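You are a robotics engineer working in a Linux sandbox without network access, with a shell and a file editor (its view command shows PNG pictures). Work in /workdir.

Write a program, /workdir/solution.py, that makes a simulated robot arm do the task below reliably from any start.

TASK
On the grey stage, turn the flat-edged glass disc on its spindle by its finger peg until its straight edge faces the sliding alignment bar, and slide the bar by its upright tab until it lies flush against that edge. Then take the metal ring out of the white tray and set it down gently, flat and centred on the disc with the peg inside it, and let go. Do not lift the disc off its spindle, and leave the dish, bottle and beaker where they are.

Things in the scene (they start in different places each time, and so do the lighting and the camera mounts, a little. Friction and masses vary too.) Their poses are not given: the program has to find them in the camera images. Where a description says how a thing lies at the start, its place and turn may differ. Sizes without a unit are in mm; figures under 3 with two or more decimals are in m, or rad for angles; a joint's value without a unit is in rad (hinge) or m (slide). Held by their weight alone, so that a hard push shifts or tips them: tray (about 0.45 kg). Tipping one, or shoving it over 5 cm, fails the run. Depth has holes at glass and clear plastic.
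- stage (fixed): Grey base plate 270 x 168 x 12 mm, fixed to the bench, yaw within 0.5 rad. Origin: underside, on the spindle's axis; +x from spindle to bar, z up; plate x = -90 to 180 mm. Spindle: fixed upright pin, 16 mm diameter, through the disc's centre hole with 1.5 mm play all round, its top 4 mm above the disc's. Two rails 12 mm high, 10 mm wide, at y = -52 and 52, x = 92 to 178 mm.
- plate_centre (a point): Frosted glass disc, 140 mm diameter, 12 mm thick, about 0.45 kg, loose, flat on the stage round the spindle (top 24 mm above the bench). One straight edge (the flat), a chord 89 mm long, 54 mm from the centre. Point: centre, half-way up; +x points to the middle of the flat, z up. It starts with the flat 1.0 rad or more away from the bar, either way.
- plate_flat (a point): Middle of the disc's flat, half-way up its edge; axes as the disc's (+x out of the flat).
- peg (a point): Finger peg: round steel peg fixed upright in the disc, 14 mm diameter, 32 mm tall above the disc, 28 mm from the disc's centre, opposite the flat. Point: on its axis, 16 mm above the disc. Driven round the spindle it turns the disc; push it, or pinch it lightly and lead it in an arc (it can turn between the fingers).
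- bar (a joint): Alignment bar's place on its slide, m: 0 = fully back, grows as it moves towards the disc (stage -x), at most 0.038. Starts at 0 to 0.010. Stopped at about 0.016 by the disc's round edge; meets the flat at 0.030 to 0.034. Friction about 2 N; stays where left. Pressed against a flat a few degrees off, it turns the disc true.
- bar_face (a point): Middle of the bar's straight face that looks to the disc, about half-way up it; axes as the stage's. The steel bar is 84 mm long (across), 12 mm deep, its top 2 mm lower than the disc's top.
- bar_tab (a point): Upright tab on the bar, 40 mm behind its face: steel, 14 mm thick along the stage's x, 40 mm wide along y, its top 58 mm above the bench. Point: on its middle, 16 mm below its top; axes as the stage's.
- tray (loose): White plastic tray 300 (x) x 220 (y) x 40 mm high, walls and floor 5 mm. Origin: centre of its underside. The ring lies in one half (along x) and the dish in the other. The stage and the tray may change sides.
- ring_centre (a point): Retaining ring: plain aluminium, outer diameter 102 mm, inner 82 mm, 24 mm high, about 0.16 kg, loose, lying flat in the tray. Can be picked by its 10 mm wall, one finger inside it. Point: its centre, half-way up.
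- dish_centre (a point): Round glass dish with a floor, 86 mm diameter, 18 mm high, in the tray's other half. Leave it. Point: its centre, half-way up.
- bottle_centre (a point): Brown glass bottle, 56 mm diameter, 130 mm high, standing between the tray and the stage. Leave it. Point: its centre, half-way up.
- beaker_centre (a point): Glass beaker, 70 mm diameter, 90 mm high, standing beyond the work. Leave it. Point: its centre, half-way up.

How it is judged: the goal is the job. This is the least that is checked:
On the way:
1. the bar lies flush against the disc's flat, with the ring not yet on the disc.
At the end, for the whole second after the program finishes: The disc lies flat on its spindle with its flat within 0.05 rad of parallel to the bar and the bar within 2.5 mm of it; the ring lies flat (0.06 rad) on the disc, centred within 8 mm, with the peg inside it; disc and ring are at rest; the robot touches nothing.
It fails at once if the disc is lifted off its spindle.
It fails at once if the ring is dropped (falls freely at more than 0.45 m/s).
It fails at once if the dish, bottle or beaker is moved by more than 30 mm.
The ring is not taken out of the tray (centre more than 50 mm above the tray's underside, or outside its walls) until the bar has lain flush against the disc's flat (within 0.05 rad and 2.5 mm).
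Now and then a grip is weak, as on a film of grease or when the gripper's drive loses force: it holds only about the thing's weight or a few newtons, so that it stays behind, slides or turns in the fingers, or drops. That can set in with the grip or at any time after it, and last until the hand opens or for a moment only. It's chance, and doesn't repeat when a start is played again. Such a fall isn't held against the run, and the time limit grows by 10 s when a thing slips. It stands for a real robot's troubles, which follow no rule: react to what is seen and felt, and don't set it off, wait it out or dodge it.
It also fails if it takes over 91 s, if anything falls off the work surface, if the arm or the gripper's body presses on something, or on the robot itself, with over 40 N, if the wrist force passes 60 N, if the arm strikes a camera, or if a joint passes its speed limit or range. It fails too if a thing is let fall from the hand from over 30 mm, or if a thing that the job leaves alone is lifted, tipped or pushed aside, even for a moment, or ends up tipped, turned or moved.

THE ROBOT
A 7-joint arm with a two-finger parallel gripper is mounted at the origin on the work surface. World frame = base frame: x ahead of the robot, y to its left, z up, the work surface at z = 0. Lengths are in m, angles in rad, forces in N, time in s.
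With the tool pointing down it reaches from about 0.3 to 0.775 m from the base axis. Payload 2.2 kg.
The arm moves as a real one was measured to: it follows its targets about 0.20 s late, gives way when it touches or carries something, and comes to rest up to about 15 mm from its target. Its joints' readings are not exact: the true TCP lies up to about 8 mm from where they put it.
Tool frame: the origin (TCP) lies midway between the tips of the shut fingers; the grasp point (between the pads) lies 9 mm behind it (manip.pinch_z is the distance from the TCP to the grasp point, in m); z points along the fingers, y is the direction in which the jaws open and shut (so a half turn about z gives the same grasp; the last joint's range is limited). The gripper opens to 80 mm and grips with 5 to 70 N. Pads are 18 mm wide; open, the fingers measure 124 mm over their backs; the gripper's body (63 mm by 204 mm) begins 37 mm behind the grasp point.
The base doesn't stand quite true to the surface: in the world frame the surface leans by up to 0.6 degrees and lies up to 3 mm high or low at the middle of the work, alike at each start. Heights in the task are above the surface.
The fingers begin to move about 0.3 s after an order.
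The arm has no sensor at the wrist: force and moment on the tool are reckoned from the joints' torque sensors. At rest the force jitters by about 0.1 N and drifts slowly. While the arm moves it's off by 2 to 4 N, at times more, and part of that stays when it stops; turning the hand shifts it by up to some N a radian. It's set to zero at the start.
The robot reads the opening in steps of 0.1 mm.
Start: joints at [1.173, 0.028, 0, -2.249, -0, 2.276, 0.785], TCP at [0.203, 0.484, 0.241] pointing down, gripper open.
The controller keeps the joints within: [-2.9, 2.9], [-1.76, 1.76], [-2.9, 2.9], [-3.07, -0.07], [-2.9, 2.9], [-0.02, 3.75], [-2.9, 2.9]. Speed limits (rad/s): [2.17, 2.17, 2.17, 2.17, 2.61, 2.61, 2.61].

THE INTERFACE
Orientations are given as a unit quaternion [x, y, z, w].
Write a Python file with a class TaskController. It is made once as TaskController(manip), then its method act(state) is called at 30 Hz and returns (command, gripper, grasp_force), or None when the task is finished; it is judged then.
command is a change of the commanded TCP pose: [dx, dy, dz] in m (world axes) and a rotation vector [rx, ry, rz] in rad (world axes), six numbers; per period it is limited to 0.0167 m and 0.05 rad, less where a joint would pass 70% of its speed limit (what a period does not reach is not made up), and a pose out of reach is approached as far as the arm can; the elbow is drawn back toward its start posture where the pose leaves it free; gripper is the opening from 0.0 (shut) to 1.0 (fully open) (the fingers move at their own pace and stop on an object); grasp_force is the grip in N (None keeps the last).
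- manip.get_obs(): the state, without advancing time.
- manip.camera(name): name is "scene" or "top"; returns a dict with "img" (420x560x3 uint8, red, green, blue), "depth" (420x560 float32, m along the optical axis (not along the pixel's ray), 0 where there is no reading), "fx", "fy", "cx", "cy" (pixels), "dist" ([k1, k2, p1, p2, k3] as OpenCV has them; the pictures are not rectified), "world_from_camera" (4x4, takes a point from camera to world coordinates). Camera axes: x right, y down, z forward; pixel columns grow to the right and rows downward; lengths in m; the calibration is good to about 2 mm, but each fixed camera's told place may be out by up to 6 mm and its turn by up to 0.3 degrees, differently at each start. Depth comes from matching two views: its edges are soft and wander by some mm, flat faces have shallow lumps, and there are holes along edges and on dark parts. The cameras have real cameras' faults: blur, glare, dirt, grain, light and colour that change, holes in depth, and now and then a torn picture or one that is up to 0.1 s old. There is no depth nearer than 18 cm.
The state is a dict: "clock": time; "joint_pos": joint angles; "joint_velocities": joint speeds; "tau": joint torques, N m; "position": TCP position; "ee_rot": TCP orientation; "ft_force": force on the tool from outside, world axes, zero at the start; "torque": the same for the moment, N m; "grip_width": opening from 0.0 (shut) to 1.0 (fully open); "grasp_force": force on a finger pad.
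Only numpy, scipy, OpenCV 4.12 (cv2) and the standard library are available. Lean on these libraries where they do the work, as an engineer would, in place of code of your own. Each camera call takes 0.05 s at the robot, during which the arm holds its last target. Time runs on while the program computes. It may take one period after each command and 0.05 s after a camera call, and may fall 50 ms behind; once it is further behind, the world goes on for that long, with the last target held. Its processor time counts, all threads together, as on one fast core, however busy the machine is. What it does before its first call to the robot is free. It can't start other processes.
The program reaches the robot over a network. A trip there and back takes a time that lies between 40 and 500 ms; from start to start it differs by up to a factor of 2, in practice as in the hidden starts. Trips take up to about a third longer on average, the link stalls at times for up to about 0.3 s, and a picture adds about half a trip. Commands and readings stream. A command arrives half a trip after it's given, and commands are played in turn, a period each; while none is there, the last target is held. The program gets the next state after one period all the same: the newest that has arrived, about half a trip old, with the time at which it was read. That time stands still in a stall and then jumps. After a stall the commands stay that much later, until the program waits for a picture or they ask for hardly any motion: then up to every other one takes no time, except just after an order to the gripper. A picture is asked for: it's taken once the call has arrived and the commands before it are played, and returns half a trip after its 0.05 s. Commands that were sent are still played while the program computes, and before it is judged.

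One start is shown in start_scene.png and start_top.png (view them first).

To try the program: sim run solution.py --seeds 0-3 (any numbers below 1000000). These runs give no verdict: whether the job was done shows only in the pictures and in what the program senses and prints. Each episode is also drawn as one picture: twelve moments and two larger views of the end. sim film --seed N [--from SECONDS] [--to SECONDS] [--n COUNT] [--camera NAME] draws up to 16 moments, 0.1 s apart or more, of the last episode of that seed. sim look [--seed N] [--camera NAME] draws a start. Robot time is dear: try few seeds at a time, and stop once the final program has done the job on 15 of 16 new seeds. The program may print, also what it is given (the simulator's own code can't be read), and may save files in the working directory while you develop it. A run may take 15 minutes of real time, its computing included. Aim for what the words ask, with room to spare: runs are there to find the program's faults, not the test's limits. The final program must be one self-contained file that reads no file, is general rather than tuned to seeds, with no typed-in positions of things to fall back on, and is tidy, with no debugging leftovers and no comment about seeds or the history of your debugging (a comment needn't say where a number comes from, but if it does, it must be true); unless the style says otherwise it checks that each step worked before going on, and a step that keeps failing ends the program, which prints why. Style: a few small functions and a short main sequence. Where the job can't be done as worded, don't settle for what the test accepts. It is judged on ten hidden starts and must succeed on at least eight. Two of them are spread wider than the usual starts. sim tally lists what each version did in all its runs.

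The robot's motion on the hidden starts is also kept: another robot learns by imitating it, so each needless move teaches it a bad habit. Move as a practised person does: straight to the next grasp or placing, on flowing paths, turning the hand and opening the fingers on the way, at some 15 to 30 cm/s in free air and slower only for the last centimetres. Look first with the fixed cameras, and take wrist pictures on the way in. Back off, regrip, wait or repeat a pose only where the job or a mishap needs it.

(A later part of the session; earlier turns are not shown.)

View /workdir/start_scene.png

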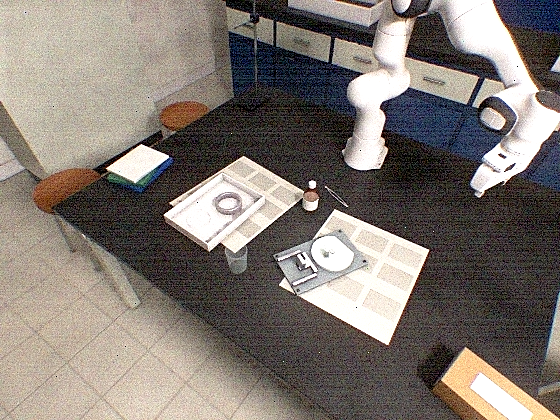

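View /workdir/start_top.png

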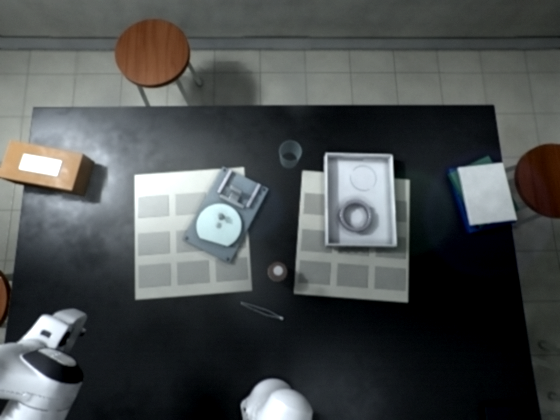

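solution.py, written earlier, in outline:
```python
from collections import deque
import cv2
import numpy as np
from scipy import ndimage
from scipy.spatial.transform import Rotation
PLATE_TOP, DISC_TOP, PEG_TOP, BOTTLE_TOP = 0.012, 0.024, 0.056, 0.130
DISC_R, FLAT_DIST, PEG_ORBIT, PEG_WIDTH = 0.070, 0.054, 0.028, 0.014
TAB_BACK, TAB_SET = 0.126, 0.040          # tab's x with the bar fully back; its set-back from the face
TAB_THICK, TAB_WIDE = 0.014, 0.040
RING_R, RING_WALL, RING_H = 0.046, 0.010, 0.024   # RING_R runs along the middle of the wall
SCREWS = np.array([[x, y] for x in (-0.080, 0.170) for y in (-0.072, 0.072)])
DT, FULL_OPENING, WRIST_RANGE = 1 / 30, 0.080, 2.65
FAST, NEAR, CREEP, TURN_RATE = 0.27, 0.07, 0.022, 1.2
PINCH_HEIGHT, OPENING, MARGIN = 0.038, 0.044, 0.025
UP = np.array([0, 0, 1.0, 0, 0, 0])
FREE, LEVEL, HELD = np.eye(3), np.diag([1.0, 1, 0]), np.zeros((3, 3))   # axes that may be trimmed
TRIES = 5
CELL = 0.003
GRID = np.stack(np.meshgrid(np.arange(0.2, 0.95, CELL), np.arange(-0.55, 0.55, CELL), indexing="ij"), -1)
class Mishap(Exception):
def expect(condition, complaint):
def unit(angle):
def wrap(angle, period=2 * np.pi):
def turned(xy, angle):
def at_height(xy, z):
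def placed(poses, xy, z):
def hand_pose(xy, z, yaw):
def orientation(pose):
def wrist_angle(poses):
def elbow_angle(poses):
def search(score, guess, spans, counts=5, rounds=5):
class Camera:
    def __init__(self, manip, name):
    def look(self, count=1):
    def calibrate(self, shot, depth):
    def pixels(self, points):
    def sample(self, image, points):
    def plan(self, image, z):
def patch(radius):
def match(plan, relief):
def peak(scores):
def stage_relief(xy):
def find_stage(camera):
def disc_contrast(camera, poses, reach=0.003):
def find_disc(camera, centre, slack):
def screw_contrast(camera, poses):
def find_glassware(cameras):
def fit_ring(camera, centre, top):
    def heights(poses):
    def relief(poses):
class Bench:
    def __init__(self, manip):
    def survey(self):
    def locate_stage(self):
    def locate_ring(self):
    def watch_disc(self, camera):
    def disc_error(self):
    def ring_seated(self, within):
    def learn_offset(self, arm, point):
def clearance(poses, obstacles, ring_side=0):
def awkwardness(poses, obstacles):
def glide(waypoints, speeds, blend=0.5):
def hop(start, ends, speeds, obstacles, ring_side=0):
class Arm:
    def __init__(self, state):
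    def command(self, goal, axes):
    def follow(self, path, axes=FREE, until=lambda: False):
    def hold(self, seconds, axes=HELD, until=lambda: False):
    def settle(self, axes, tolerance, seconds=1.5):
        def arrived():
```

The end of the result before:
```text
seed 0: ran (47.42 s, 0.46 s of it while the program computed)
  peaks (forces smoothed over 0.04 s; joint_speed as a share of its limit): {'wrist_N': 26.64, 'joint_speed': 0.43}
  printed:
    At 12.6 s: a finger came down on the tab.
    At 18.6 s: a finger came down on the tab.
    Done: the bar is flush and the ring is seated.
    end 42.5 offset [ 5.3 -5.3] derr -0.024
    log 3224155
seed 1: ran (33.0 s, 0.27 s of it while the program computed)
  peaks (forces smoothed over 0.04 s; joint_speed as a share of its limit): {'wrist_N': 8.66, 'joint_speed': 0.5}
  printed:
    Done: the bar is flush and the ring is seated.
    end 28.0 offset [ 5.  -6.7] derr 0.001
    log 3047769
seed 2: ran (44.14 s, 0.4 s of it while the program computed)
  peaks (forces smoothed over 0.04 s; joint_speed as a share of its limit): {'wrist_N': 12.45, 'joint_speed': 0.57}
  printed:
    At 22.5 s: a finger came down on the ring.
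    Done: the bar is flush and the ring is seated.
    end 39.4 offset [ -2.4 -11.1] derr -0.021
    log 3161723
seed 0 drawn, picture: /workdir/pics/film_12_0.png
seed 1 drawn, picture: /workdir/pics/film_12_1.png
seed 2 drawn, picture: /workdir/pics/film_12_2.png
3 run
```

```bash
cd /workdir; cat > pl.py <<'E'
import pickle,sys,numpy as np
from scipy.spatial.transform import Rotation as R
np.set_printoptions(precision=1,suppress=True,linewidth=200,floatmode='fixed')
log,pics,b=pickle.load(open(f'data/run{sys.argv[1]}.pkl','rb')); step=int(sys.argv[2]); t0,t1=map(float,sys.argv[3:5])
f=lambda a:' '.join(f'{x:5.1f}' for x in a)
for i,l in list(enumerate(log))[::step]:
    if not t0<=l['clock']<=t1: continue
    print(f"{l['clock']:.2f}",l['tag'][-18:].ljust(18),f(l['position']*1e3),'e',f((l['position']-l['cmd'])*1e3),'t',f(l['trim']*1e3),'F',f(l['ft_force']),f"w{l['grip_width']*80:.1f} {l['grasp_force']:.1f}")
E
python3 pl.py 1 6 0 28; python3 pl.py 0 4 10.5 13.5;  python3 pl.py 2 4 20 23
```

View /workdir/pics/film_12_0.png

```text
0.00 rn_disc/reach_down 203.3 483.8 240.7 e  -0.0   0.0   0.0 t   0.0   0.0   0.0 F   0.0   0.0   0.0 w80.0 0.0
1.09 rn_disc/reach_down 203.3 483.8 240.7 e  -2.4   2.8   1.1 t  -0.0  -0.0  -0.0 F  -0.1   0.0   0.1 w80.0 0.0
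1.29 rn_disc/reach_down 203.3 483.7 240.5 e -22.8  26.9  10.1 t   0.0   0.0   0.0 F  -0.2   0.4   0.5 w78.9 0.0
1.47 rn_disc/reach_down 207.9 477.6 236.3 e -51.1  59.9  20.8 t   0.0   0.0   0.0 F  -1.5   1.4   1.0 w63.6 0.0
1.69 rn_disc/reach_down 240.9 446.5 219.5 e -51.4  68.5  19.0 t   0.0   0.0   0.0 F   1.0   2.3   0.2 w45.0 0.0
1.89 rn_disc/reach_down 278.0 405.9 203.7 e -47.7  67.6  18.3 t   0.0   0.0   0.0 F   0.7   1.9   0.6 w44.0 0.0
2.09 rn_disc/reach_down 311.2 364.6 189.6 e -47.8  65.9  19.2 t   0.0   0.0   0.0 F   1.6   2.9  -1.3 w44.0 0.0
2.28 rn_disc/reach_down 341.1 324.6 178.0 e -51.4  65.6  22.7 t   0.0   0.0   0.0 F   1.4   4.5  -0.3 w44.0 0.0
2.49 rn_disc/reach_down 373.4 280.8 166.9 e -52.4  61.5  26.6 t   0.0   0.0   0.0 F   1.2   5.4  -0.6 w44.0 0.0
2.69 rn_disc/reach_down 403.7 239.3 152.7 e -55.5  59.8  27.6 t   0.0   0.0   0.0 F   2.3   5.3  -0.1 w44.0 0.0
2.88 rn_disc/reach_down 430.8 200.3 138.1 e -61.8  60.3  28.0 t   0.0   0.0   0.0 F   1.3   5.6   0.0 w44.0 0.0
3.09 rn_disc/reach_down 464.1 158.5 124.3 e -55.4  50.5  32.1 t   0.0   0.0   0.0 F   1.3   7.2  -0.6 w44.0 0.0
3.29 rn_disc/reach_down 495.6 119.4 110.0 e -30.4  19.2  44.4 t   0.0   0.0   0.0 F   2.7   6.4   0.4 w44.0 0.0
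3.48 rn_disc/reach_down 514.5  96.3  89.9 e -11.5  -3.8  45.4 t   3.0   4.0  -0.9 F   3.3   7.0   1.3 w44.0 0.0
3.69 rn_disc/reach_down 518.5  96.2  60.6 e  -7.6  -3.9  22.3 t   5.8   5.2  -0.5 F   2.8   7.0  -1.6 w44.0 0.0
3.89 h_down/settle/hold 521.2 103.6  41.5 e  -4.9   3.5   3.5 t   6.9   2.8  -0.1 F   1.8   8.8  -1.1 w44.0 0.0
4.09 h_down/settle/hold 525.2 103.9  37.6 e  -0.9   3.8  -0.4 t   7.1   1.8  -0.1 F   1.5   9.1  -1.6 w44.0 0.0
4.28 h_down/settle/hold 527.8 101.6  38.6 e   1.7   1.5   0.6 t   6.2   1.5  -0.1 F   1.4   8.8  -1.5 w44.0 0.0
4.82 rn_disc/pinch/hold 527.6 102.0  38.1 e   1.5   1.9   0.1 t   6.0   1.5  -0.1 F   1.1   8.4  -1.7 w44.0 0.0
5.03 rn_disc/pinch/hold 527.5 102.3  38.0 e   1.4   2.2   0.0 t   6.0   1.5  -0.1 F   1.2   8.0  -1.6 w44.0 0.0
5.22 rn_disc/pinch/hold 527.4 102.2  37.8 e   1.3   2.1  -0.2 t   6.0   1.5  -0.1 F   1.4   8.4  -1.1 w32.4 0.0
5.42 rn_disc/pinch/hold 527.3 101.3  37.6 e   1.3   1.2  -0.4 t   6.0   1.5  -0.1 F  -0.7   7.4   4.4 w13.6 9.9
5.62 turn_disc          527.4 101.2  37.6 e   1.3   1.1  -0.4 t   6.0   1.5  -0.1 F  -2.1   7.6   4.2 w13.6 9.9
5.83 turn_disc          527.4 101.2  37.6 e   1.9   2.5  -0.4 t   6.0   1.5  -0.1 F  -2.6   7.4   4.5 w13.6 9.9
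6.01 turn_disc          527.4 101.2  37.6 e   4.6   8.1  -0.4 t   6.0   1.5  -0.1 F  -1.7   8.5   3.5 w13.6 9.9
6.22 turn_disc          527.7  98.5  37.5 e   9.1  10.6  -0.5 t   6.0   1.5  -0.1 F  -3.7   9.0   4.6 w13.6 10.0
6.42 turn_disc          526.9  94.3  37.4 e  13.6  10.5  -0.6 t   6.0   1.5  -0.1 F  -2.0   7.5   4.4 w13.7 10.0
6.62 turn_disc          524.3  89.1  37.3 e  17.2   8.0  -0.7 t   6.0   1.5  -0.1 F   2.3   5.5   4.3 w13.7 10.0
6.83 turn_disc          520.8  85.1  37.1 e  20.2   5.1  -0.9 t   6.0   1.5  -0.1 F   2.2   4.7   3.9 w13.7 10.0
7.03 turn_disc          516.1  82.2  37.0 e  22.2   1.7  -1.0 t   6.0   1.5  -0.1 F   3.9   1.9   4.1 w13.6 10.0
7.22 turn_disc          510.6  81.2  36.8 e  23.0  -1.2  -1.2 t   6.0   1.5  -0.1 F   1.2  -0.6   3.3 w13.6 9.9
7.42 turn_disc          504.3  81.0  36.7 e  22.4  -4.9  -1.3 t   6.0   1.5  -0.1 F  -0.5  -2.2   3.2 w13.6 9.9
7.62 turn_disc          499.3  81.4  36.5 e  22.1  -9.2  -1.5 t   6.0   1.5  -0.1 F  -1.2  -2.0   3.0 w13.6 9.9
7.82 turn_disc          494.0  83.3  36.4 e  19.8 -11.7  -1.6 t   6.0   1.5  -0.1 F  -0.9  -4.0   4.9 w13.6 10.0
8.03 turn_disc          489.7  86.4  36.3 e  15.7  -9.1  -1.7 t   6.0   1.5  -0.1 F  -1.3  -5.8   3.8 w13.6 10.0
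8.22 n_disc/settle/hold 487.8  88.0  36.3 e  13.8  -7.5  -1.7 t   6.2   1.1  -0.1 F  -2.5  -2.8   4.1 w13.6 10.0
8.43 n_disc/settle/hold 487.2  88.5  36.3 e  13.2  -6.9  -1.7 t   5.0   3.5  -0.1 F  -3.5  -4.5   4.9 w13.6 10.0
8.61 n_disc/settle/hold 487.0  88.8  36.3 e  13.0  -6.6  -1.7 t   3.2   7.2  -0.1 F  -3.3  -4.8   5.0 w13.6 10.0
8.82 n_disc/settle/hold 486.1  90.0  36.2 e  12.1  -5.5  -1.8 t   1.8  10.1  -0.1 F  -3.7  -5.7   5.2 w13.6 10.0
9.02 n_disc/settle/hold 484.4  92.5  36.2 e  10.3  -2.9  -1.8 t   0.9  12.0  -0.1 F  -4.2  -5.9   4.9 w13.6 10.0
9.39 _disc/release/hold 481.9  96.9  36.2 e   7.9   1.4  -1.8 t   0.9  12.0  -0.1 F  -4.3  -5.4   5.0 w13.6 10.0
9.60 _disc/release/hold 481.9  96.9  36.2 e   7.9   1.5  -1.8 t   0.9  12.0  -0.1 F  -4.1  -5.5   5.0 w13.6 10.0
9.79 ide_bar/reach_down 478.9 104.4  34.6 e   4.9   9.0  -3.5 t  -1.6   8.9   1.2 F  -6.0  -0.3   1.9 w28.3 0.0
10.00 ide_bar/reach_down 475.9 108.3  32.9 e   1.9  12.9 -15.5 t  -1.8   3.5   3.0 F  -6.2   0.2   0.6 w43.4 0.0
10.19 ide_bar/reach_down 475.6 102.7  34.5 e   0.1   6.6 -43.6 t  -1.8   2.0   4.2 F  -5.0   0.7   0.4 w50.9 0.0
10.40 ide_bar/reach_down 480.1  99.4  52.2 e -10.7  -3.3 -41.9 t  -4.5   1.3   3.4 F  -5.1  -0.5  -0.9 w55.9 0.0
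10.60 ide_bar/reach_down 484.8 102.7  81.6 e -32.8 -11.8 -13.4 t  -4.2   0.4   2.6 F  -4.3   1.6  -1.0 w56.0 0.0
10.79 ide_bar/reach_down 494.9 107.7  97.0 e -50.2 -19.0   2.0 t  -2.7   0.3   1.7 F  -6.3   0.3   0.5 w56.0 0.0
11.00 ide_bar/reach_down 518.4 117.4 103.1 e -54.3 -21.4   8.1 t  -1.7   0.2   1.1 F  -6.8   2.1  -0.4 w56.0 0.0
11.19 ide_bar/reach_down 544.6 128.1 102.2 e -52.6 -21.5  10.4 t  -1.1   0.1   0.7 F  -7.9   2.7   0.7 w56.0 0.0
11.38 ide_bar/reach_down 571.0 139.2 100.0 e -34.9 -14.2  28.5 t  -0.7   0.1   0.5 F  -6.9   4.7   0.8 w56.0 0.0
11.60 ide_bar/reach_down 593.1 148.1  89.7 e -13.0  -5.4  41.0 t  -0.6  -0.2   0.8 F  -7.2   5.4   0.7 w56.0 0.0
11.80 ide_bar/reach_down 595.8 149.9  64.6 e -10.4  -3.6  24.1 t   4.2   1.9   1.8 F  -8.5   5.0  -0.8 w56.0 0.0
12.00 ide_bar/reach_down 597.5 151.4  45.6 e  -8.6  -2.1   5.6 t   7.0   2.3   0.7 F  -7.7   3.9  -0.4 w56.0 0.0
12.19 h_down/settle/hold 603.1 153.4  41.1 e  -3.1  -0.1   1.1 t   7.2   2.1   0.7 F  -7.7   4.2   0.0 w56.0 0.0
12.40 h_down/settle/hold 606.3 154.3  41.3 e   0.2   0.8   1.3 t   7.0   1.8   0.7 F  -8.4   3.9   0.7 w56.0 0.0
12.60 h_down/settle/hold 606.8 154.4  41.1 e   0.7   0.9   1.1 t   6.8   1.5   0.7 F  -8.6   4.4   1.3 w56.0 0.0
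12.80 h_down/settle/hold 606.6 154.2  40.5 e   0.5   0.7   0.5 t   6.6   1.3   0.7 F  -8.8   4.7   1.5 w56.0 0.0
12.99 ide_bar/pinch/hold 606.5 153.9  40.0 e   0.4   0.4   0.0 t   6.6   1.3   0.7 F  -8.3   4.6   1.6 w56.0 0.0
13.20 ide_bar/pinch/hold 606.6 153.8  39.7 e   0.5   0.3  -0.3 t   6.6   1.3   0.7 F  -8.6   4.5   1.8 w56.0 0.0
13.39 ide_bar/pinch/hold 606.7 153.8  39.5 e   0.6   0.3  -0.5 t   6.6   1.3   0.7 F  -8.3   4.7   1.9 w43.6 0.0
13.59 ide_bar/pinch/hold 606.8 153.9  39.3 e   0.7   0.3  -0.7 t   6.6   1.3   0.7 F  -8.2   4.7   2.0 w23.8 0.0
13.80 ide_bar/pinch/hold 607.6 154.2  39.3 e   1.5   0.7  -0.7 t   6.6   1.3   0.7 F -10.1   4.6   3.9 w14.2 24.8
14.00 slide_bar          607.8 154.3  39.3 e   2.4   1.2  -0.7 t   6.6   1.3   0.7 F -10.3   4.7   4.2 w14.2 24.8
14.20 slide_bar          608.0 154.4  39.3 e  12.3   6.1  -0.7 t   6.6   1.3   0.7 F -10.2   4.9   4.7 w14.2 24.8
14.40 slide_bar          607.9 154.4  39.3 e  20.7  10.2  -0.7 t   6.6   1.3   0.7 F  -9.0   6.4   4.3 w14.2 24.8
14.60 slide_bar          605.9 153.4  39.3 e  22.6  11.2  -0.7 t   6.6   1.3   0.7 F  -5.9   8.2   3.5 w14.0 24.4
14.80 slide_bar          600.6 150.9  39.2 e  21.3  10.6  -0.8 t   6.6   1.3   0.7 F  -5.6   8.1   3.3 w14.0 24.4
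15.00 slide_bar          596.2 148.8  39.1 e  20.9  10.5  -0.9 t   6.6   1.3   0.7 F  -5.8   8.1   3.2 w14.0 24.4
15.20 slide_bar          593.0 147.3  39.1 e  21.6  10.9  -0.9 t   6.6   1.3   0.7 F  -4.9   7.9   1.8 w14.0 24.4
15.40 slide_bar          589.8 145.7  39.0 e  22.3  11.3  -1.0 t   6.6   1.3   0.7 F  -4.9   8.3   2.2 w14.0 24.4
15.53 slide_bar          587.2 144.5  39.0 e  23.7  12.0  -1.0 t   6.6   1.3   0.7 F  -4.8   8.0   1.8 w14.0 24.4
15.80 slide_bar/hold     586.3 144.1  38.8 e  23.4  11.9  -1.2 t   6.6   1.3   0.7 F  -1.7   9.4   0.1 w13.9 24.7
16.00 e_bar/release/hold 586.3 144.1  38.8 e  -0.1   0.3  -1.2 t  -1.0  -2.5   0.7 F  -1.2   9.6  -0.2 w13.9 24.8
16.20 e_bar/release/hold 586.5 144.2  38.9 e   0.0   0.4  -1.1 t  -1.0  -2.5   0.7 F  -5.2   7.4  -1.4 w13.9 24.8
16.40 e_bar/release/hold 586.5 144.3  38.9 e   0.0   0.4  -1.1 t  -1.0  -2.5   0.7 F  -7.3   5.9  -0.3 w14.3 0.4
16.60 ove_ring/pick_ring 585.2 141.9  38.1 e  -1.3  -2.0  -2.0 t  -0.5  -1.9   1.5 F  -8.8   5.9   0.1 w31.1 0.0
16.79 ove_ring/pick_ring 585.1 141.0  38.0 e  -1.4  -2.8 -12.4 t   0.0  -0.7   2.2 F  -9.2   5.9   0.5 w43.6 0.0
17.00 ove_ring/pick_ring 584.7 142.0  38.1 e  -1.8  -1.8 -43.8 t   0.5  -0.2   2.7 F  -9.5   5.6   0.0 w44.0 0.0
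17.19 ove_ring/pick_ring 585.7 143.3  49.0 e  -3.2   8.4 -62.8 t   0.9  -0.1   2.8 F  -9.2   7.1  -1.7 w44.0 0.0
17.40 ove_ring/pick_ring 589.6 144.0  83.8 e -10.4  49.5 -36.1 t   0.3  -0.2   2.0 F  -7.9   5.8  -1.2 w44.0 0.0
17.59 ove_ring/pick_ring 594.8 129.7 113.0 e -19.6  87.1  -7.0 t   0.2  -0.2   1.3 F  -7.8   8.3   0.8 w44.0 0.0
17.80 ove_ring/pick_ring 603.5  81.2 119.5 e -25.3  90.7  -0.5 t   0.1  -0.1   0.9 F  -8.5   8.1   1.7 w44.0 0.0
18.00 ove_ring/pick_ring 612.6  25.3 121.0 e -30.5  86.8   1.0 t   0.1  -0.1   0.6 F  -9.1   5.6   0.2 w44.0 0.0
18.20 ove_ring/pick_ring 624.7 -26.4 122.3 e -31.3  82.0   5.3 t   0.1  -0.0   0.4 F  -7.2   3.6   1.1 w44.0 0.0
18.39 ove_ring/pick_ring 637.0 -74.6 122.4 e -23.8  51.1  25.4 t   0.0  -0.0   0.2 F  -8.3   5.0   1.5 w44.0 0.0
18.59 ove_ring/pick_ring 647.4 -116.8 116.6 e -13.5   9.3  49.0 t   2.5   0.7  -0.2 F  -7.6   3.6   0.2 w44.0 0.0
18.80 ove_ring/pick_ring 648.8 -128.9  92.2 e -12.1  -2.8  48.0 t   7.7   2.4  -0.1 F  -6.5   2.8  -0.0 w44.0 0.0
19.00 ove_ring/pick_ring 652.4 -123.1  62.3 e  -8.5   3.1  33.1 t   9.5   0.6   0.2 F  -7.1   2.3   1.0 w44.0 0.0
19.20 ove_ring/pick_ring 656.9 -121.9  39.9 e  -4.0   4.3  22.6 t  10.7  -1.1   0.2 F  -7.8   2.5   1.2 w44.0 0.0
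19.40 ove_ring/pick_ring 660.1 -122.8  26.3 e  -0.8   3.3  15.3 t  10.8  -1.8   0.0 F  -6.0   2.6   0.3 w44.0 0.0
19.60 ove_ring/pick_ring 661.7 -124.2  16.3 e   0.8   1.9   9.8 t  10.4  -2.5   0.0 F  -7.1   2.5   0.5 w44.0 0.0
19.80 ck_ring/pinch/hold 662.8 -125.3  12.4 e   1.9   0.8   0.3 t  10.2  -2.6  -2.0 F  -8.1   2.5   0.6 w44.0 0.0
20.00 ck_ring/pinch/hold 663.1 -125.5  12.3 e   2.2   0.7   0.2 t  10.2  -2.6  -2.0 F  -9.7   3.0   1.8 w44.0 0.9
20.20 ck_ring/pinch/hold 663.3 -125.4  12.4 e   2.3   0.7   0.3 t  10.2  -2.6  -2.0 F  -8.2   2.6   0.4 w42.3 0.1
20.40 ck_ring/pinch/hold 663.3 -125.9  12.2 e   2.4   0.2   0.1 t  10.2  -2.6  -2.0 F  -8.2   2.5  -0.3 w24.2 0.1
20.59 ck_ring/pinch/hold 663.4 -126.6  12.1 e   2.5  -0.5  -0.1 t  10.2  -2.6  -2.0 F  -8.0   2.1   0.5 w10.1 48.0
20.97 ve_ring/place_ring 663.4 -126.6  12.1 e   2.5  -0.5  -0.1 t   9.3  -2.4  -2.0 F  -8.4   2.1   0.9 w10.1 48.0
21.18 ve_ring/place_ring 663.4 -126.6  12.1 e   2.5  -0.5  -7.1 t   8.4  -2.3  -1.9 F  -8.4   2.0   0.9 w10.1 48.1
21.38 ve_ring/place_ring 663.5 -126.6  12.2 e   2.6  -0.5 -36.0 t   7.8  -2.1  -1.9 F  -8.1   1.8  -1.1 w10.1 48.0
21.57 ve_ring/place_ring 666.7 -127.3  18.8 e   5.8  -1.2 -65.3 t   5.9  -1.8  -1.8 F  -7.5   2.6  -2.6 w10.1 48.0
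21.77 ve_ring/place_ring 673.1 -128.4  47.6 e  17.1 -11.8 -65.4 t   1.3  -0.9  -1.4 F  -5.9   3.9  -2.5 w10.1 48.0
21.96 ve_ring/place_ring 674.7 -127.2  83.7 e  38.6 -49.4 -36.3 t  -1.1  -0.4  -1.3 F  -8.8   2.7  -2.5 w10.1 48.0
22.18 ve_ring/place_ring 660.5 -105.9 108.4 e  49.1 -76.0 -11.6 t  -0.7  -0.3  -0.9 F  -7.2   2.2  -1.3 w10.1 48.0
22.38 ve_ring/place_ring 636.0 -57.8 109.9 e  49.3 -75.9 -10.1 t  -0.4  -0.2  -0.6 F  -6.9   2.5  -0.4 w10.1 48.0
22.56 ve_ring/place_ring 612.3  -8.4 108.0 e  50.3 -74.6 -12.0 t  -0.3  -0.1  -0.4 F  -7.3   2.7  -0.2 w10.1 48.0
22.77 ve_ring/place_ring 583.5  45.0 108.4 e  45.6 -68.2 -11.0 t  -0.2  -0.1  -0.2 F  -5.1   2.1  -0.0 w10.1 48.0
22.97 ve_ring/place_ring 557.9  90.8 109.5 e  34.3 -50.1   2.8 t  -0.1  -0.0  -0.1 F  -6.8   3.1  -0.6 w10.1 48.0
23.18 ve_ring/place_ring 532.8 134.1 107.3 e  10.7  -9.7  26.2 t  -0.1  -0.0  -0.1 F  -6.7   3.3  -0.3 w10.1 48.0
23.38 ve_ring/place_ring 519.1 148.2  94.0 e  -3.0   4.4  23.7 t  -0.3  -1.8   0.4 F  -6.6   2.1   0.1 w10.1 48.0
23.91 e_ring/settle/hold 516.3 139.3  66.9 e  -5.8  -4.5  -3.1 t   3.0  -1.2   0.2 F  -5.9   2.9  -1.1 w10.1 48.0
24.11 e_ring/settle/hold 516.5 140.3  67.2 e  -5.6  -3.6  -2.8 t   4.1   1.2   0.2 F  -6.3   2.4  -1.5 w10.1 48.0
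24.31 e_ring/settle/hold 517.6 142.1  68.1 e  -4.5  -1.7  -1.9 t   5.7   0.8   0.2 F  -6.8   2.4  -1.3 w10.1 48.0
24.51 e_ring/settle/hold 518.7 142.9  68.9 e  -3.4  -1.0  -1.1 t   6.8   1.3   0.2 F  -7.0   2.8  -1.8 w10.1 48.0
24.71 e_ring/settle/hold 520.3 142.3  69.2 e  -1.8  -1.5  -0.8 t   7.2   1.9   0.2 F  -7.0   3.1  -1.6 w10.1 48.0
24.90 ve_ring/place_ring 521.1 142.6  69.1 e  -1.0  -1.2  -0.8 t   7.5   2.2   0.2 F  -6.9   2.7  -1.4 w10.1 48.0
25.10 ve_ring/place_ring 521.6 143.0  68.9 e  -1.2  -1.2   5.5 t   7.6   2.5   0.2 F  -6.7   2.8  -1.4 w10.1 48.0
25.29 ve_ring/place_ring 521.7 143.1  67.6 e  -2.2  -1.6  14.2 t   7.8   2.7   0.2 F  -6.3   3.2  -0.3 w10.1 48.0
25.51 ve_ring/place_ring 521.6 143.3  60.2 e  -3.3  -1.9  16.7 t   8.4   3.1   0.2 F  -6.2   3.1  -0.7 w10.1 48.0
25.70 ve_ring/place_ring 522.5 144.0  50.2 e  -3.2  -1.6  15.1 t   9.0   3.4   0.2 F  -5.1   3.5  -0.9 w10.1 48.0
25.91 ve_ring/place_ring 524.1 144.8  39.8 e  -1.6  -0.8   9.2 t   9.3   3.5   0.2 F  -6.5   3.8  -1.2 w10.1 48.0
26.11 ve_ring/place_ring 525.5 145.2  32.6 e  -0.2  -0.4   6.4 t   9.4   3.6   0.2 F  -5.7   1.8  -1.4 w10.1 48.0
26.30 _ring/release/hold 527.1 145.6  31.2 e   1.4   0.0   0.1 t   9.3   3.6  -2.0 F  -6.5   2.1   0.3 w10.1 48.0
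26.51 _ring/release/hold 527.6 145.7  31.2 e   1.9   0.1   0.2 t   9.3   3.6  -2.0 F  -6.9   2.1   0.2 w10.1 48.0
26.71 ve_ring/place_ring 527.7 145.4  31.1 e   2.0  -0.2   0.0 t   8.8   3.7  -2.0 F  -7.0   1.6   0.7 w20.0 0.5
26.80 ve_ring/place_ring 527.9 144.8  31.1 e   2.2  -0.8  -1.7 t   7.9   4.1  -2.0 F  -6.8   1.4   0.5 w29.0 0.4
27.11 ve_ring/place_ring 527.3 146.0  30.7 e   1.6   0.4 -12.1 t   7.6   3.9  -1.9 F  -6.1   1.6  -0.5 w44.0 0.0
27.31 ve_ring/place_ring 527.1 146.7  30.7 e   1.5   1.1 -34.9 t   7.1   3.4  -1.8 F  -6.2   1.3  -0.9 w44.0 0.0
27.51 ve_ring/place_ring 529.3 147.4  33.1 e   3.6   1.8 -79.4 t   5.9   2.9  -1.9 F  -6.9   1.3  -2.1 w44.0 0.0
27.71 ve_ring/place_ring 534.0 148.0  48.6 e   8.3   2.5 -104.3 t   2.8   1.9  -1.8 F  -6.5   2.2  -1.4 w44.0 0.0
27.91 ve_ring/place_ring 538.3 148.1  89.4 e  12.6   2.5 -71.7 t  -1.5   1.2  -2.1 F  -6.3   3.3  -2.5 w44.0 0.0
10.58 ide_bar/reach_down 436.9 -212.1  34.9 e   3.3  -1.0 -43.2 t  -1.5  -0.5   4.4 F -10.1  -5.7  -0.3 w50.2 0.0
10.72 ide_bar/reach_down 438.0 -213.2  43.1 e  -1.4   1.2 -48.4 t  -2.9   0.2   3.7 F -10.1  -5.6   0.1 w55.6 0.0
10.83 ide_bar/reach_down 439.0 -215.2  57.3 e -11.7   5.3 -37.6 t  -4.7   1.6   3.8 F -10.5  -5.0   0.0 w55.9 0.0
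10.98 ide_bar/reach_down 441.7 -217.8  79.7 e -22.1   9.9 -15.3 t  -4.8   2.1   3.7 F  -9.4  -4.7  -1.4 w56.0 0.0
11.13 ide_bar/reach_down 444.5 -220.0  93.4 e -32.4  14.8  -1.6 t  -3.6   1.6   2.8 F -11.3  -4.4  -1.3 w56.0 0.0
11.26 ide_bar/reach_down 450.5 -222.9  98.1 e -39.6  19.1   3.1 t  -2.7   1.2   2.1 F -11.8  -3.5  -1.9 w56.0 0.0
11.39 ide_bar/reach_down 460.7 -228.1 101.3 e -42.4  21.1   6.3 t  -2.0   0.9   1.6 F -10.3  -1.3  -1.0 w56.0 0.0
11.53 ide_bar/reach_down 473.6 -235.1 102.0 e -42.8  21.3   7.0 t  -1.5   0.7   1.2 F  -8.5  -0.2  -0.8 w56.0 0.0
11.66 ide_bar/reach_down 487.1 -242.6 101.1 e -42.4  21.0   6.1 t  -1.1   0.5   0.9 F  -7.2   0.1   0.0 w56.0 0.0
11.79 ide_bar/reach_down 500.6 -250.1  99.9 e -42.0  20.7   4.9 t  -0.8   0.4   0.6 F  -4.9   0.3  -0.8 w56.0 0.0
11.92 ide_bar/reach_down 513.3 -257.0  99.2 e -40.8  20.1   6.6 t  -0.6   0.3   0.5 F  -2.4   1.2  -0.7 w56.0 0.0
12.06 ide_bar/reach_down 527.5 -264.6  98.7 e -32.9  15.8  16.8 t  -0.5   0.2   0.4 F  -2.9   1.0  -1.8 w56.0 0.0
12.19 ide_bar/reach_down 540.2 -271.4  97.6 e -21.4   9.7  32.8 t   0.2   0.5  -0.6 F  -1.5   0.7  -1.4 w56.0 0.0
12.32 ide_bar/reach_down 549.9 -275.9  91.6 e -11.7   5.2  41.6 t   0.1   0.9   0.0 F  -2.1   2.4   1.0 w56.0 0.0
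12.46 ide_bar/reach_down 552.8 -277.1  77.2 e  -8.8   4.0  34.9 t   2.4  -0.4   1.5 F  -1.0   1.0   0.4 w56.0 0.0
12.58 stand_aside        553.6 -278.1  62.2 e  -8.0   3.0  21.8 t   5.0  -1.6   0.2 F -15.6  11.8  48.5 w54.2 28.3
12.72 stand_aside        556.4 -279.1  59.1 e  -5.2   2.0  18.3 t   5.2  -1.4   0.4 F   0.5   1.3   0.5 w55.8 0.0
12.84 stand_aside        556.8 -279.1  48.6 e  -4.7   2.0   2.4 t   5.7  -1.6   0.6 F   1.0   1.3   0.1 w56.0 0.0
12.99 stand_aside        558.7 -278.9  41.1 e  -2.9   2.2 -19.7 t   6.6  -2.4   0.8 F   0.7  -0.0   0.0 w56.0 0.0
13.12 stand_aside        561.4 -279.6  42.1 e  -0.2   1.5 -38.3 t   6.6  -2.8   0.7 F   0.3   0.4  -0.1 w56.0 0.0
13.25 stand_aside        566.0 -282.0  47.4 e   4.5  -0.9 -53.0 t   4.8  -2.2   0.6 F  -0.2  -0.2  -1.9 w56.0 0.0
13.37 stand_aside        569.3 -283.7  58.0 e   7.7  -2.6 -62.4 t   2.4  -1.2   0.2 F  -1.1  -0.6  -1.3 w56.0 0.0
20.11 ove_ring/pick_ring 546.4 -258.5  76.0 e -12.7 -67.6 -44.0 t   0.2  -0.9   2.9 F  -4.7   0.7  -2.5 w44.0 0.0
20.24 ove_ring/pick_ring 550.0 -255.0 100.9 e -16.8 -99.3 -19.1 t   0.1  -0.7   2.2 F  -4.0   0.2  -1.7 w44.0 0.0
20.38 ove_ring/pick_ring 555.9 -239.8 116.9 e -18.7 -119.1  -3.1 t   0.1  -0.5   1.6 F  -3.5  -1.4  -0.8 w44.0 0.0
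20.52 ove_ring/pick_ring 563.3 -206.1 120.0 e -19.1 -120.6  -0.0 t   0.1  -0.4   1.2 F  -4.3  -1.4  -0.7 w44.0 0.0
20.64 ove_ring/pick_ring 569.9 -168.7 117.3 e -20.3 -118.3  -2.7 t   0.1  -0.3   0.9 F  -3.4   0.1  -0.5 w44.0 0.0
20.77 ove_ring/pick_ring 576.8 -129.6 115.1 e -21.1 -114.4  -4.9 t   0.0  -0.2   0.7 F  -3.3  -0.3  -0.3 w44.0 0.0
20.91 ove_ring/pick_ring 583.4 -93.3 115.0 e -22.3 -113.3  -5.0 t   0.0  -0.2   0.5 F  -3.6  -0.2   0.6 w44.0 0.0
21.05 ove_ring/pick_ring 588.4 -55.8 115.6 e -25.1 -110.9  -4.4 t   0.0  -0.1   0.4 F  -3.3   1.8  -1.2 w44.0 0.0
21.18 ove_ring/pick_ring 591.6 -22.7 116.7 e -29.6 -113.0  -3.3 t   0.0  -0.1   0.3 F  -4.8  -0.6  -0.4 w44.0 0.0
21.31 ove_ring/pick_ring 596.4  12.5 119.8 e -32.5 -112.4   0.1 t   0.0  -0.1   0.2 F  -3.3   0.6  -1.3 w44.0 0.0
21.44 ove_ring/pick_ring 602.2  47.2 121.9 e -32.8 -104.8   6.8 t   0.0  -0.1   0.2 F  -3.4  -0.9  -0.6 w44.0 0.0
21.57 ove_ring/pick_ring 608.4  81.6 122.6 e -29.0 -81.8  21.0 t   0.0  -0.0   0.1 F  -4.0  -1.8  -0.2 w44.0 0.0
21.71 ove_ring/pick_ring 615.0 115.5 122.6 e -22.7 -49.2  40.3 t   0.0  -0.0   0.1 F  -3.8  -1.2   0.7 w44.0 0.0
21.85 ove_ring/pick_ring 621.3 147.2 120.0 e -16.4 -17.4  56.8 t   4.3  -0.2  -0.9 F  -3.4  -2.5  -0.6 w44.0 0.0
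21.98 ove_ring/pick_ring 624.2 164.9 111.2 e -13.5   0.2  63.3 t   7.7  -2.1  -1.4 F  -2.6  -2.3   0.8 w44.0 0.0
22.11 ove_ring/pick_ring 624.0 169.2  94.1 e -13.7   4.5  57.2 t  10.2  -3.4  -1.4 F  -2.5  -1.1   0.9 w44.0 0.0
22.23 ove_ring/pick_ring 626.3 166.1  75.2 e -11.4   1.4  47.5 t  12.2  -3.1  -0.8 F  -3.0   0.3   1.1 w44.0 0.0
22.38 ove_ring/pick_ring 630.5 161.9  54.7 e  -7.2  -2.8  35.1 t  13.5  -1.7  -1.2 F  -2.5  -1.6   0.6 w44.0 0.0
22.50 ove_ring/pick_ring 633.9 159.7  40.9 e  -3.8  -5.0  26.4 t  13.8  -0.4  -1.4 F  -4.1  -2.8  -0.5 w44.0 0.0
22.64 stand_aside        639.1 159.9  37.7 e   1.4  -4.7   0.2 t  14.0   1.8  -2.0 F  -5.7  -3.5   4.4 w44.0 2.3
22.77 stand_aside        642.4 160.7  37.0 e   4.7  -3.9  -4.1 t  12.3   2.7  -1.9 F  -7.6  -4.3  10.8 w44.0 5.5
22.91 stand_aside        645.0 161.7  37.5 e   7.2  -3.0 -15.9 t  10.2   2.8  -1.8 F  -5.8  -3.6   4.3 w44.0 2.2
```

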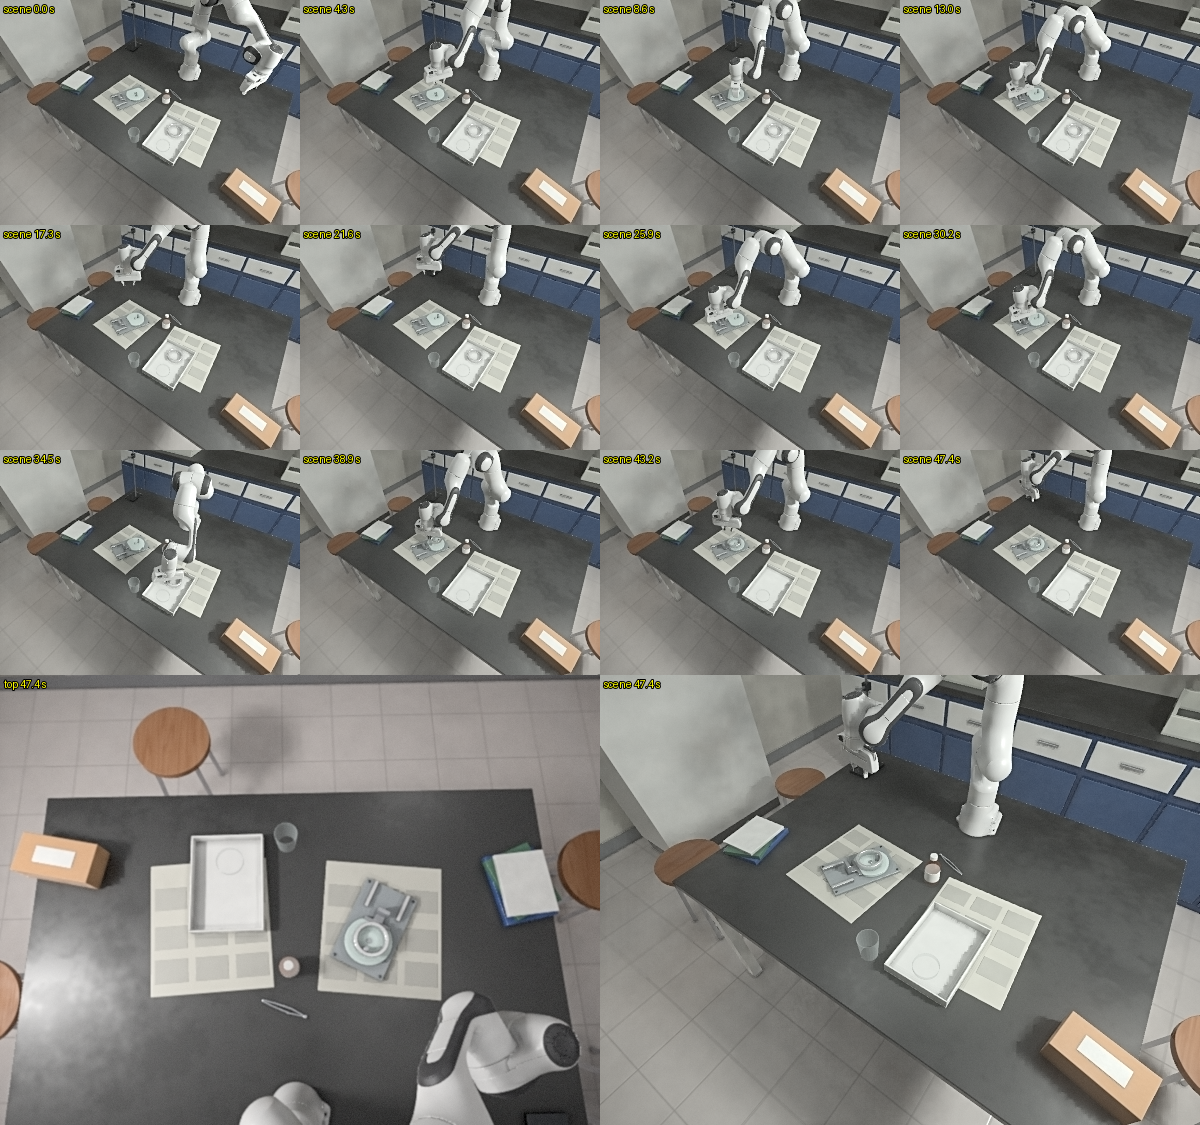

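```bash
cd /workdir; cat > an.py <<'E'
from solution import *
import pickle,sys,lib
class M:
    def __init__(s,l): s.l=l
    def camera(s,n):
        i=[k for k,p in enumerate(s.l) if p[1]==n][0]; return s.l.pop(i)[3]
def cap(cam,st,H=.29,R=.0325):
    ax=-Rotation.from_quat(st['ee_rot']).apply([0,0,1]); c=st['position']+ax*H
    A=unit(np.arange(36)*np.pi/18)
    def sc(p):
        g=cam.sample(cam.grey,placed(p,np.array([A*(R-.0025),A*(R+.0025)]),c[2])); return np.tanh((g[:,1]-g[:,0])/60).mean(-1)
    p,q=search(sc,np.r_[c[:2],0],[.02,.02,0],[17,17,1]); return c[:2]-p[:2],q,cam.sample(cam.height,at_height(p[:2]+.01*A,c[2])).mean()-st['position'][2]
def load(seed):
    log,pics,B=pickle.load(open(f'data/run{seed}.pkl','rb'))
    b=Bench(M(list(pics))); b.survey(); return log,pics,B,b
def see(c,ps): c.manip=M(list(ps)); c.look(len([p for p in ps if p[1]==c.name]))
if __name__=='__main__':
  rows=[]
  for seed in sys.argv[1:]:
    log,pics,B,b=load(seed); sh=[(c.eye-pics[i][3]['world_from_camera'][:3,3])[:2]*1e3 for c,i in zip(b.cameras,(0,2))]
    print(seed,'offset',B['offset']*1e3,'yaw',round(b.yaw,2),'shift',*sh)
    for p in pics:
        if p[1]=='top' and 'hold' in p[0]:
            see(b.top,[p]); o,q,h=cap(b.top,p[2]); print('   cap',p[0],o*1e3,round(q,2),round(h*1e3,1))
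    r=[]
    for c,ps in((b.top,pics[-4:]),(b.scene,pics[-4:]),(b.scene,pics[-6:-4])):
        see(c,ps); d,q=find_disc(c,b.spindle,.004); rc,cr,s=fit_ring(c,d[:2],.048)
        print('   end',c.name,'disc',turned(d[:2]-b.spindle,-b.yaw)*1e3,round(wrap(d[2]-b.yaw),3),round(q,2),'ring',turned(rc-d[:2],-b.yaw)*1e3,cr,round(s,4))
        xy=d[:2]+turned(-np.stack(np.meshgrid(*[np.arange(-200,200)*.0005]*2,indexing='ij'),-1)+[.025,0],b.yaw)
        img=np.mean([p[3]['img'] for p in ps if p[1]==c.name],0).astype(np.uint8)
        o=cv2.remap(img,c.pixels(at_height(xy,.048)).astype(np.float32),None,cv2.INTER_CUBIC)
        for R in(82,102):
            for a in unit(np.arange(36)*np.pi/18): cv2.circle(o,tuple(np.round([200,250]+R*a).astype(int)),1,(255,0,0),-1)
        r.append(o)
    rows.append(np.hstack(r))
  if len(rows)>4:
    rows+=[rows[0]*0]*(len(rows)%2); n=len(rows)//2; rows=[np.hstack(x) for x in zip(rows[:n],rows[n:])]
  cv2.imwrite('a.png',np.vstack(rows)[...,::-1])
E
python3 an.py 0 1 2; python3 pl.py 2 6 4 12
```

View /workdir/a.png

```text
0 offset [ 5.2896 -5.316 ] yaw -0.48 shift [-5.2583 -0.9833] [7.8875 1.475 ]
   cap turn_disc/pinch/hold [2.8125 0.4687] 0.91 294.7
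   cap move_ring/place_ring/settle/hold [4.0625 5.3125] 0.94 261.3
   end top disc [-0.3473  1.1357] 0.057 0.58 ring [ 3.9031 -4.7253] [-0.036  -0.0208  0.0415] 0.0145
   end scene disc [-1.7208  0.2863] 0.032 0.5 ring [ 4.4859 -5.8311] [-0.0146  0.0126  0.0426] 0.0128
   end scene disc [-1.7679  1.329 ] 0.024 0.49 ring [ 5.9175 -4.7941] [0.027  0.0473 0.0405] 0.0116
1 offset [ 5.0328 -6.6558] yaw 0.46 shift [ 3.95   -2.6167] [-5.925  3.925]
   cap turn_disc/pinch/hold [ 1.7187 -3.2812] 0.82 279.7
   cap move_ring/place_ring/settle/hold [ 0.     -5.4687] 0.86 292.3
   end top disc [ 1.2921 -0.0175] 0.136 0.59 ring [ 2.7982 -0.5432] [-0.0135  0.0219  0.0405] 0.0136
   end scene disc [-2.8063 -0.227 ] -0.001 0.68 ring [4.5826 0.2495] [-0.0177  0.0219  0.0423] 0.0145
   end scene disc [-2.8063 -0.227 ] -0.001 0.61 ring [0.5559 0.5622] [-0.0926  0.0298  0.0442] 0.0137
2 offset [ -2.3554 -11.1396] yaw -0.41 shift [-0.7833  4.3333] [ 1.175 -6.5  ]
   cap turn_disc/pinch/hold [-2.8125 -4.0625] 0.87 278.9
   cap move_ring/place_ring/settle/hold [-3.9062 -1.4062] 0.95 256.3
   end top disc [-1.7607 -0.3374] -0.032 0.63 ring [ 3.9559 -5.3713] [-0.0356 -0.0248  0.042 ] 0.0155
   end scene disc [0.4208 3.087 ] -1.957 0.42 ring [ -0.3613 -10.5057] [0.0238 0.0572 0.04  ] 0.0122
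   end scene disc [-2.6643 -1.8174] 0.001 0.42 ring [ 1.7855 -4.1306] [0.0278 0.0295 0.0392] 0.0119
4.08 rn_disc/reach_down 450.6 -165.6 139.4 e -30.6  59.4  30.6 t   0.0  -0.0   0.0 F   2.1   1.4   1.2 w44.0 0.0
4.27 rn_disc/reach_down 466.9 -208.3 128.1 e -15.8  20.5  47.6 t   0.0  -0.0   0.0 F   1.1   0.9   1.2 w44.0 0.0
4.47 rn_disc/reach_down 473.1 -225.8 102.5 e  -9.5   2.9  48.9 t   4.5   0.8  -0.2 F   2.4   2.1   2.4 w44.0 0.0
4.68 rn_disc/reach_down 477.1 -223.1  70.2 e  -5.6   5.6  30.2 t   6.0  -2.0   0.1 F   0.4   1.0   1.9 w44.0 0.0
4.73 rn_disc/reach_down 478.1 -222.5  63.2 e  -4.5   6.3  25.2 t   7.0  -3.9  -1.2 F   1.7   1.8   1.4 w44.0 0.0
5.08 h_down/settle/hold 481.8 -227.1  39.5 e  -0.9   1.7   1.5 t   7.1  -3.9  -0.9 F   1.2   1.9   0.4 w44.0 0.0
5.28 h_down/settle/hold 484.1 -228.0  38.7 e   1.4   0.7   0.7 t   6.4  -4.1  -0.9 F   0.5   1.6   0.6 w44.0 0.0
5.47 h_down/settle/hold 485.3 -228.1  38.1 e   2.6   0.6   0.1 t   5.5  -4.4  -0.9 F  -0.1   1.7   1.0 w44.0 0.0
5.67 h_down/settle/hold 485.1 -228.8  37.0 e   2.4  -0.0  -1.0 t   4.7  -4.3  -0.9 F  -0.1   1.9   1.4 w44.0 0.0
6.33 rn_disc/pinch/hold 484.2 -230.8  34.6 e   1.5  -2.1  -3.4 t   4.5  -4.3  -0.9 F   0.3   2.0   1.8 w44.0 0.0
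6.53 rn_disc/pinch/hold 484.5 -230.4  34.4 e   1.8  -1.6  -3.6 t   4.5  -4.3  -0.9 F  -0.0   1.7   1.8 w44.0 0.0
6.74 rn_disc/pinch/hold 484.5 -230.3  33.8 e   1.8  -1.6  -4.2 t   4.5  -4.3  -0.9 F   0.1   1.8   1.6 w34.8 0.0
6.93 rn_disc/pinch/hold 483.9 -231.8  33.4 e   1.2  -3.0  -4.6 t   4.5  -4.3  -0.9 F  -0.4   1.5   2.0 w16.0 0.4
7.13 turn_disc          483.7 -232.4  33.3 e   1.0  -3.7  -4.7 t   4.5  -4.3  -0.9 F  -1.2   1.9   3.4 w13.6 10.0
7.33 turn_disc          483.8 -232.4  33.3 e   1.7  -3.0  -4.7 t   4.5  -4.3  -0.9 F  -1.5   2.0   3.4 w13.6 10.0
7.54 turn_disc          483.8 -232.5  33.4 e   6.2   0.6  -4.6 t   4.5  -4.3  -0.9 F  -0.9   1.9   2.6 w13.6 10.0
7.72 turn_disc          482.7 -234.8  33.4 e  10.9   1.5  -4.6 t   4.5  -4.3  -0.9 F  -1.2   0.9  -1.2 w13.6 10.0
7.93 turn_disc          478.5 -240.2  33.2 e  13.2  -2.2  -4.8 t   4.5  -4.3  -0.9 F  -1.9   1.6   2.6 w13.6 10.1
8.13 turn_disc          473.3 -243.1  33.1 e  14.6  -5.0  -4.9 t   4.5  -4.3  -0.9 F  -1.3   1.7   3.6 w13.6 10.1
8.33 turn_disc          467.5 -244.7  33.0 e  15.3  -8.0  -5.0 t   4.5  -4.3  -0.9 F  -0.3   0.2   1.1 w13.6 10.2
8.53 turn_disc          461.1 -245.2  32.9 e  14.9 -11.5  -5.1 t   4.5  -4.3  -0.9 F  -0.0  -1.4   1.7 w13.7 10.2
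8.74 turn_disc          454.4 -243.8  32.8 e  13.3 -14.4  -5.2 t   4.5  -4.3  -0.9 F  -0.9  -2.8   1.1 w13.7 10.2
8.94 turn_disc          448.4 -241.4  32.7 e  11.2 -17.4  -5.3 t   4.5  -4.3  -0.9 F  -0.1  -3.0   0.6 w13.6 10.2
9.14 turn_disc          443.2 -237.1  32.7 e   8.5 -19.3  -5.3 t   4.5  -4.3  -0.9 F  -3.1  -5.3   1.3 w13.6 10.1
9.33 turn_disc          439.5 -232.7  32.6 e   5.9 -21.5  -5.4 t   4.5  -4.3  -0.9 F  -3.4  -5.6   1.7 w13.6 10.0
9.53 turn_disc          436.8 -227.0  32.6 e   2.5 -22.4  -5.4 t   4.5  -4.3  -0.9 F  -5.7  -6.7   2.6 w13.6 10.0
9.73 turn_disc          435.5 -220.8  32.5 e  -0.1 -21.0  -5.5 t   4.5  -4.3  -0.9 F  -5.3  -5.5   3.0 w13.6 10.0
9.94 n_disc/settle/hold 435.4 -215.9  32.5 e  -0.4 -16.5  -5.5 t   4.4  -4.3  -0.9 F  -7.0  -5.3   1.3 w13.6 10.0
10.14 n_disc/settle/hold 435.8 -212.5  32.5 e   0.0 -13.2  -5.5 t   4.3  -4.5  -0.9 F  -5.5  -5.0   0.5 w13.6 10.0
10.34 n_disc/settle/hold 436.2 -211.5  32.5 e   0.3 -12.2  -5.5 t   5.2  -2.4  -0.9 F  -6.4  -5.9   1.5 w13.6 10.0
10.53 n_disc/settle/hold 436.3 -211.2  32.5 e   0.5 -11.9  -5.5 t   6.8   1.1  -0.9 F  -6.6  -6.3   1.3 w13.6 10.0
10.73 n_disc/settle/hold 436.4 -210.8  32.5 e   0.6 -11.5  -5.5 t   8.1   4.1  -0.9 F  -6.8  -7.2   0.7 w13.6 10.0
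10.93 _disc/release/hold 436.6 -209.9  32.5 e   0.8 -10.6  -5.5 t   9.0   6.4  -0.9 F  -7.4  -8.6   1.4 w13.6 10.0
11.37 _disc/release/hold 437.7 -204.4  32.5 e   1.9  -5.1  -5.5 t   9.0   6.4  -0.9 F  -7.8  -7.9   2.5 w13.6 10.0
11.57 _disc/release/hold 438.1 -203.5  32.5 e   2.3  -4.2  -5.5 t   9.0   6.4  -0.9 F  -3.6  -5.3  -0.6 w14.3 0.2
11.78 ide_bar/reach_down 442.5 -195.4  31.8 e   6.6   3.9  -6.4 t   6.6   5.5   1.7 F  -1.3  -3.6   0.3 w31.7 0.0
11.98 ide_bar/reach_down 444.5 -191.6  31.5 e   8.7   7.7 -16.9 t   3.2   1.8   4.0 F  -1.5  -2.9   0.6 w43.7 0.0
```

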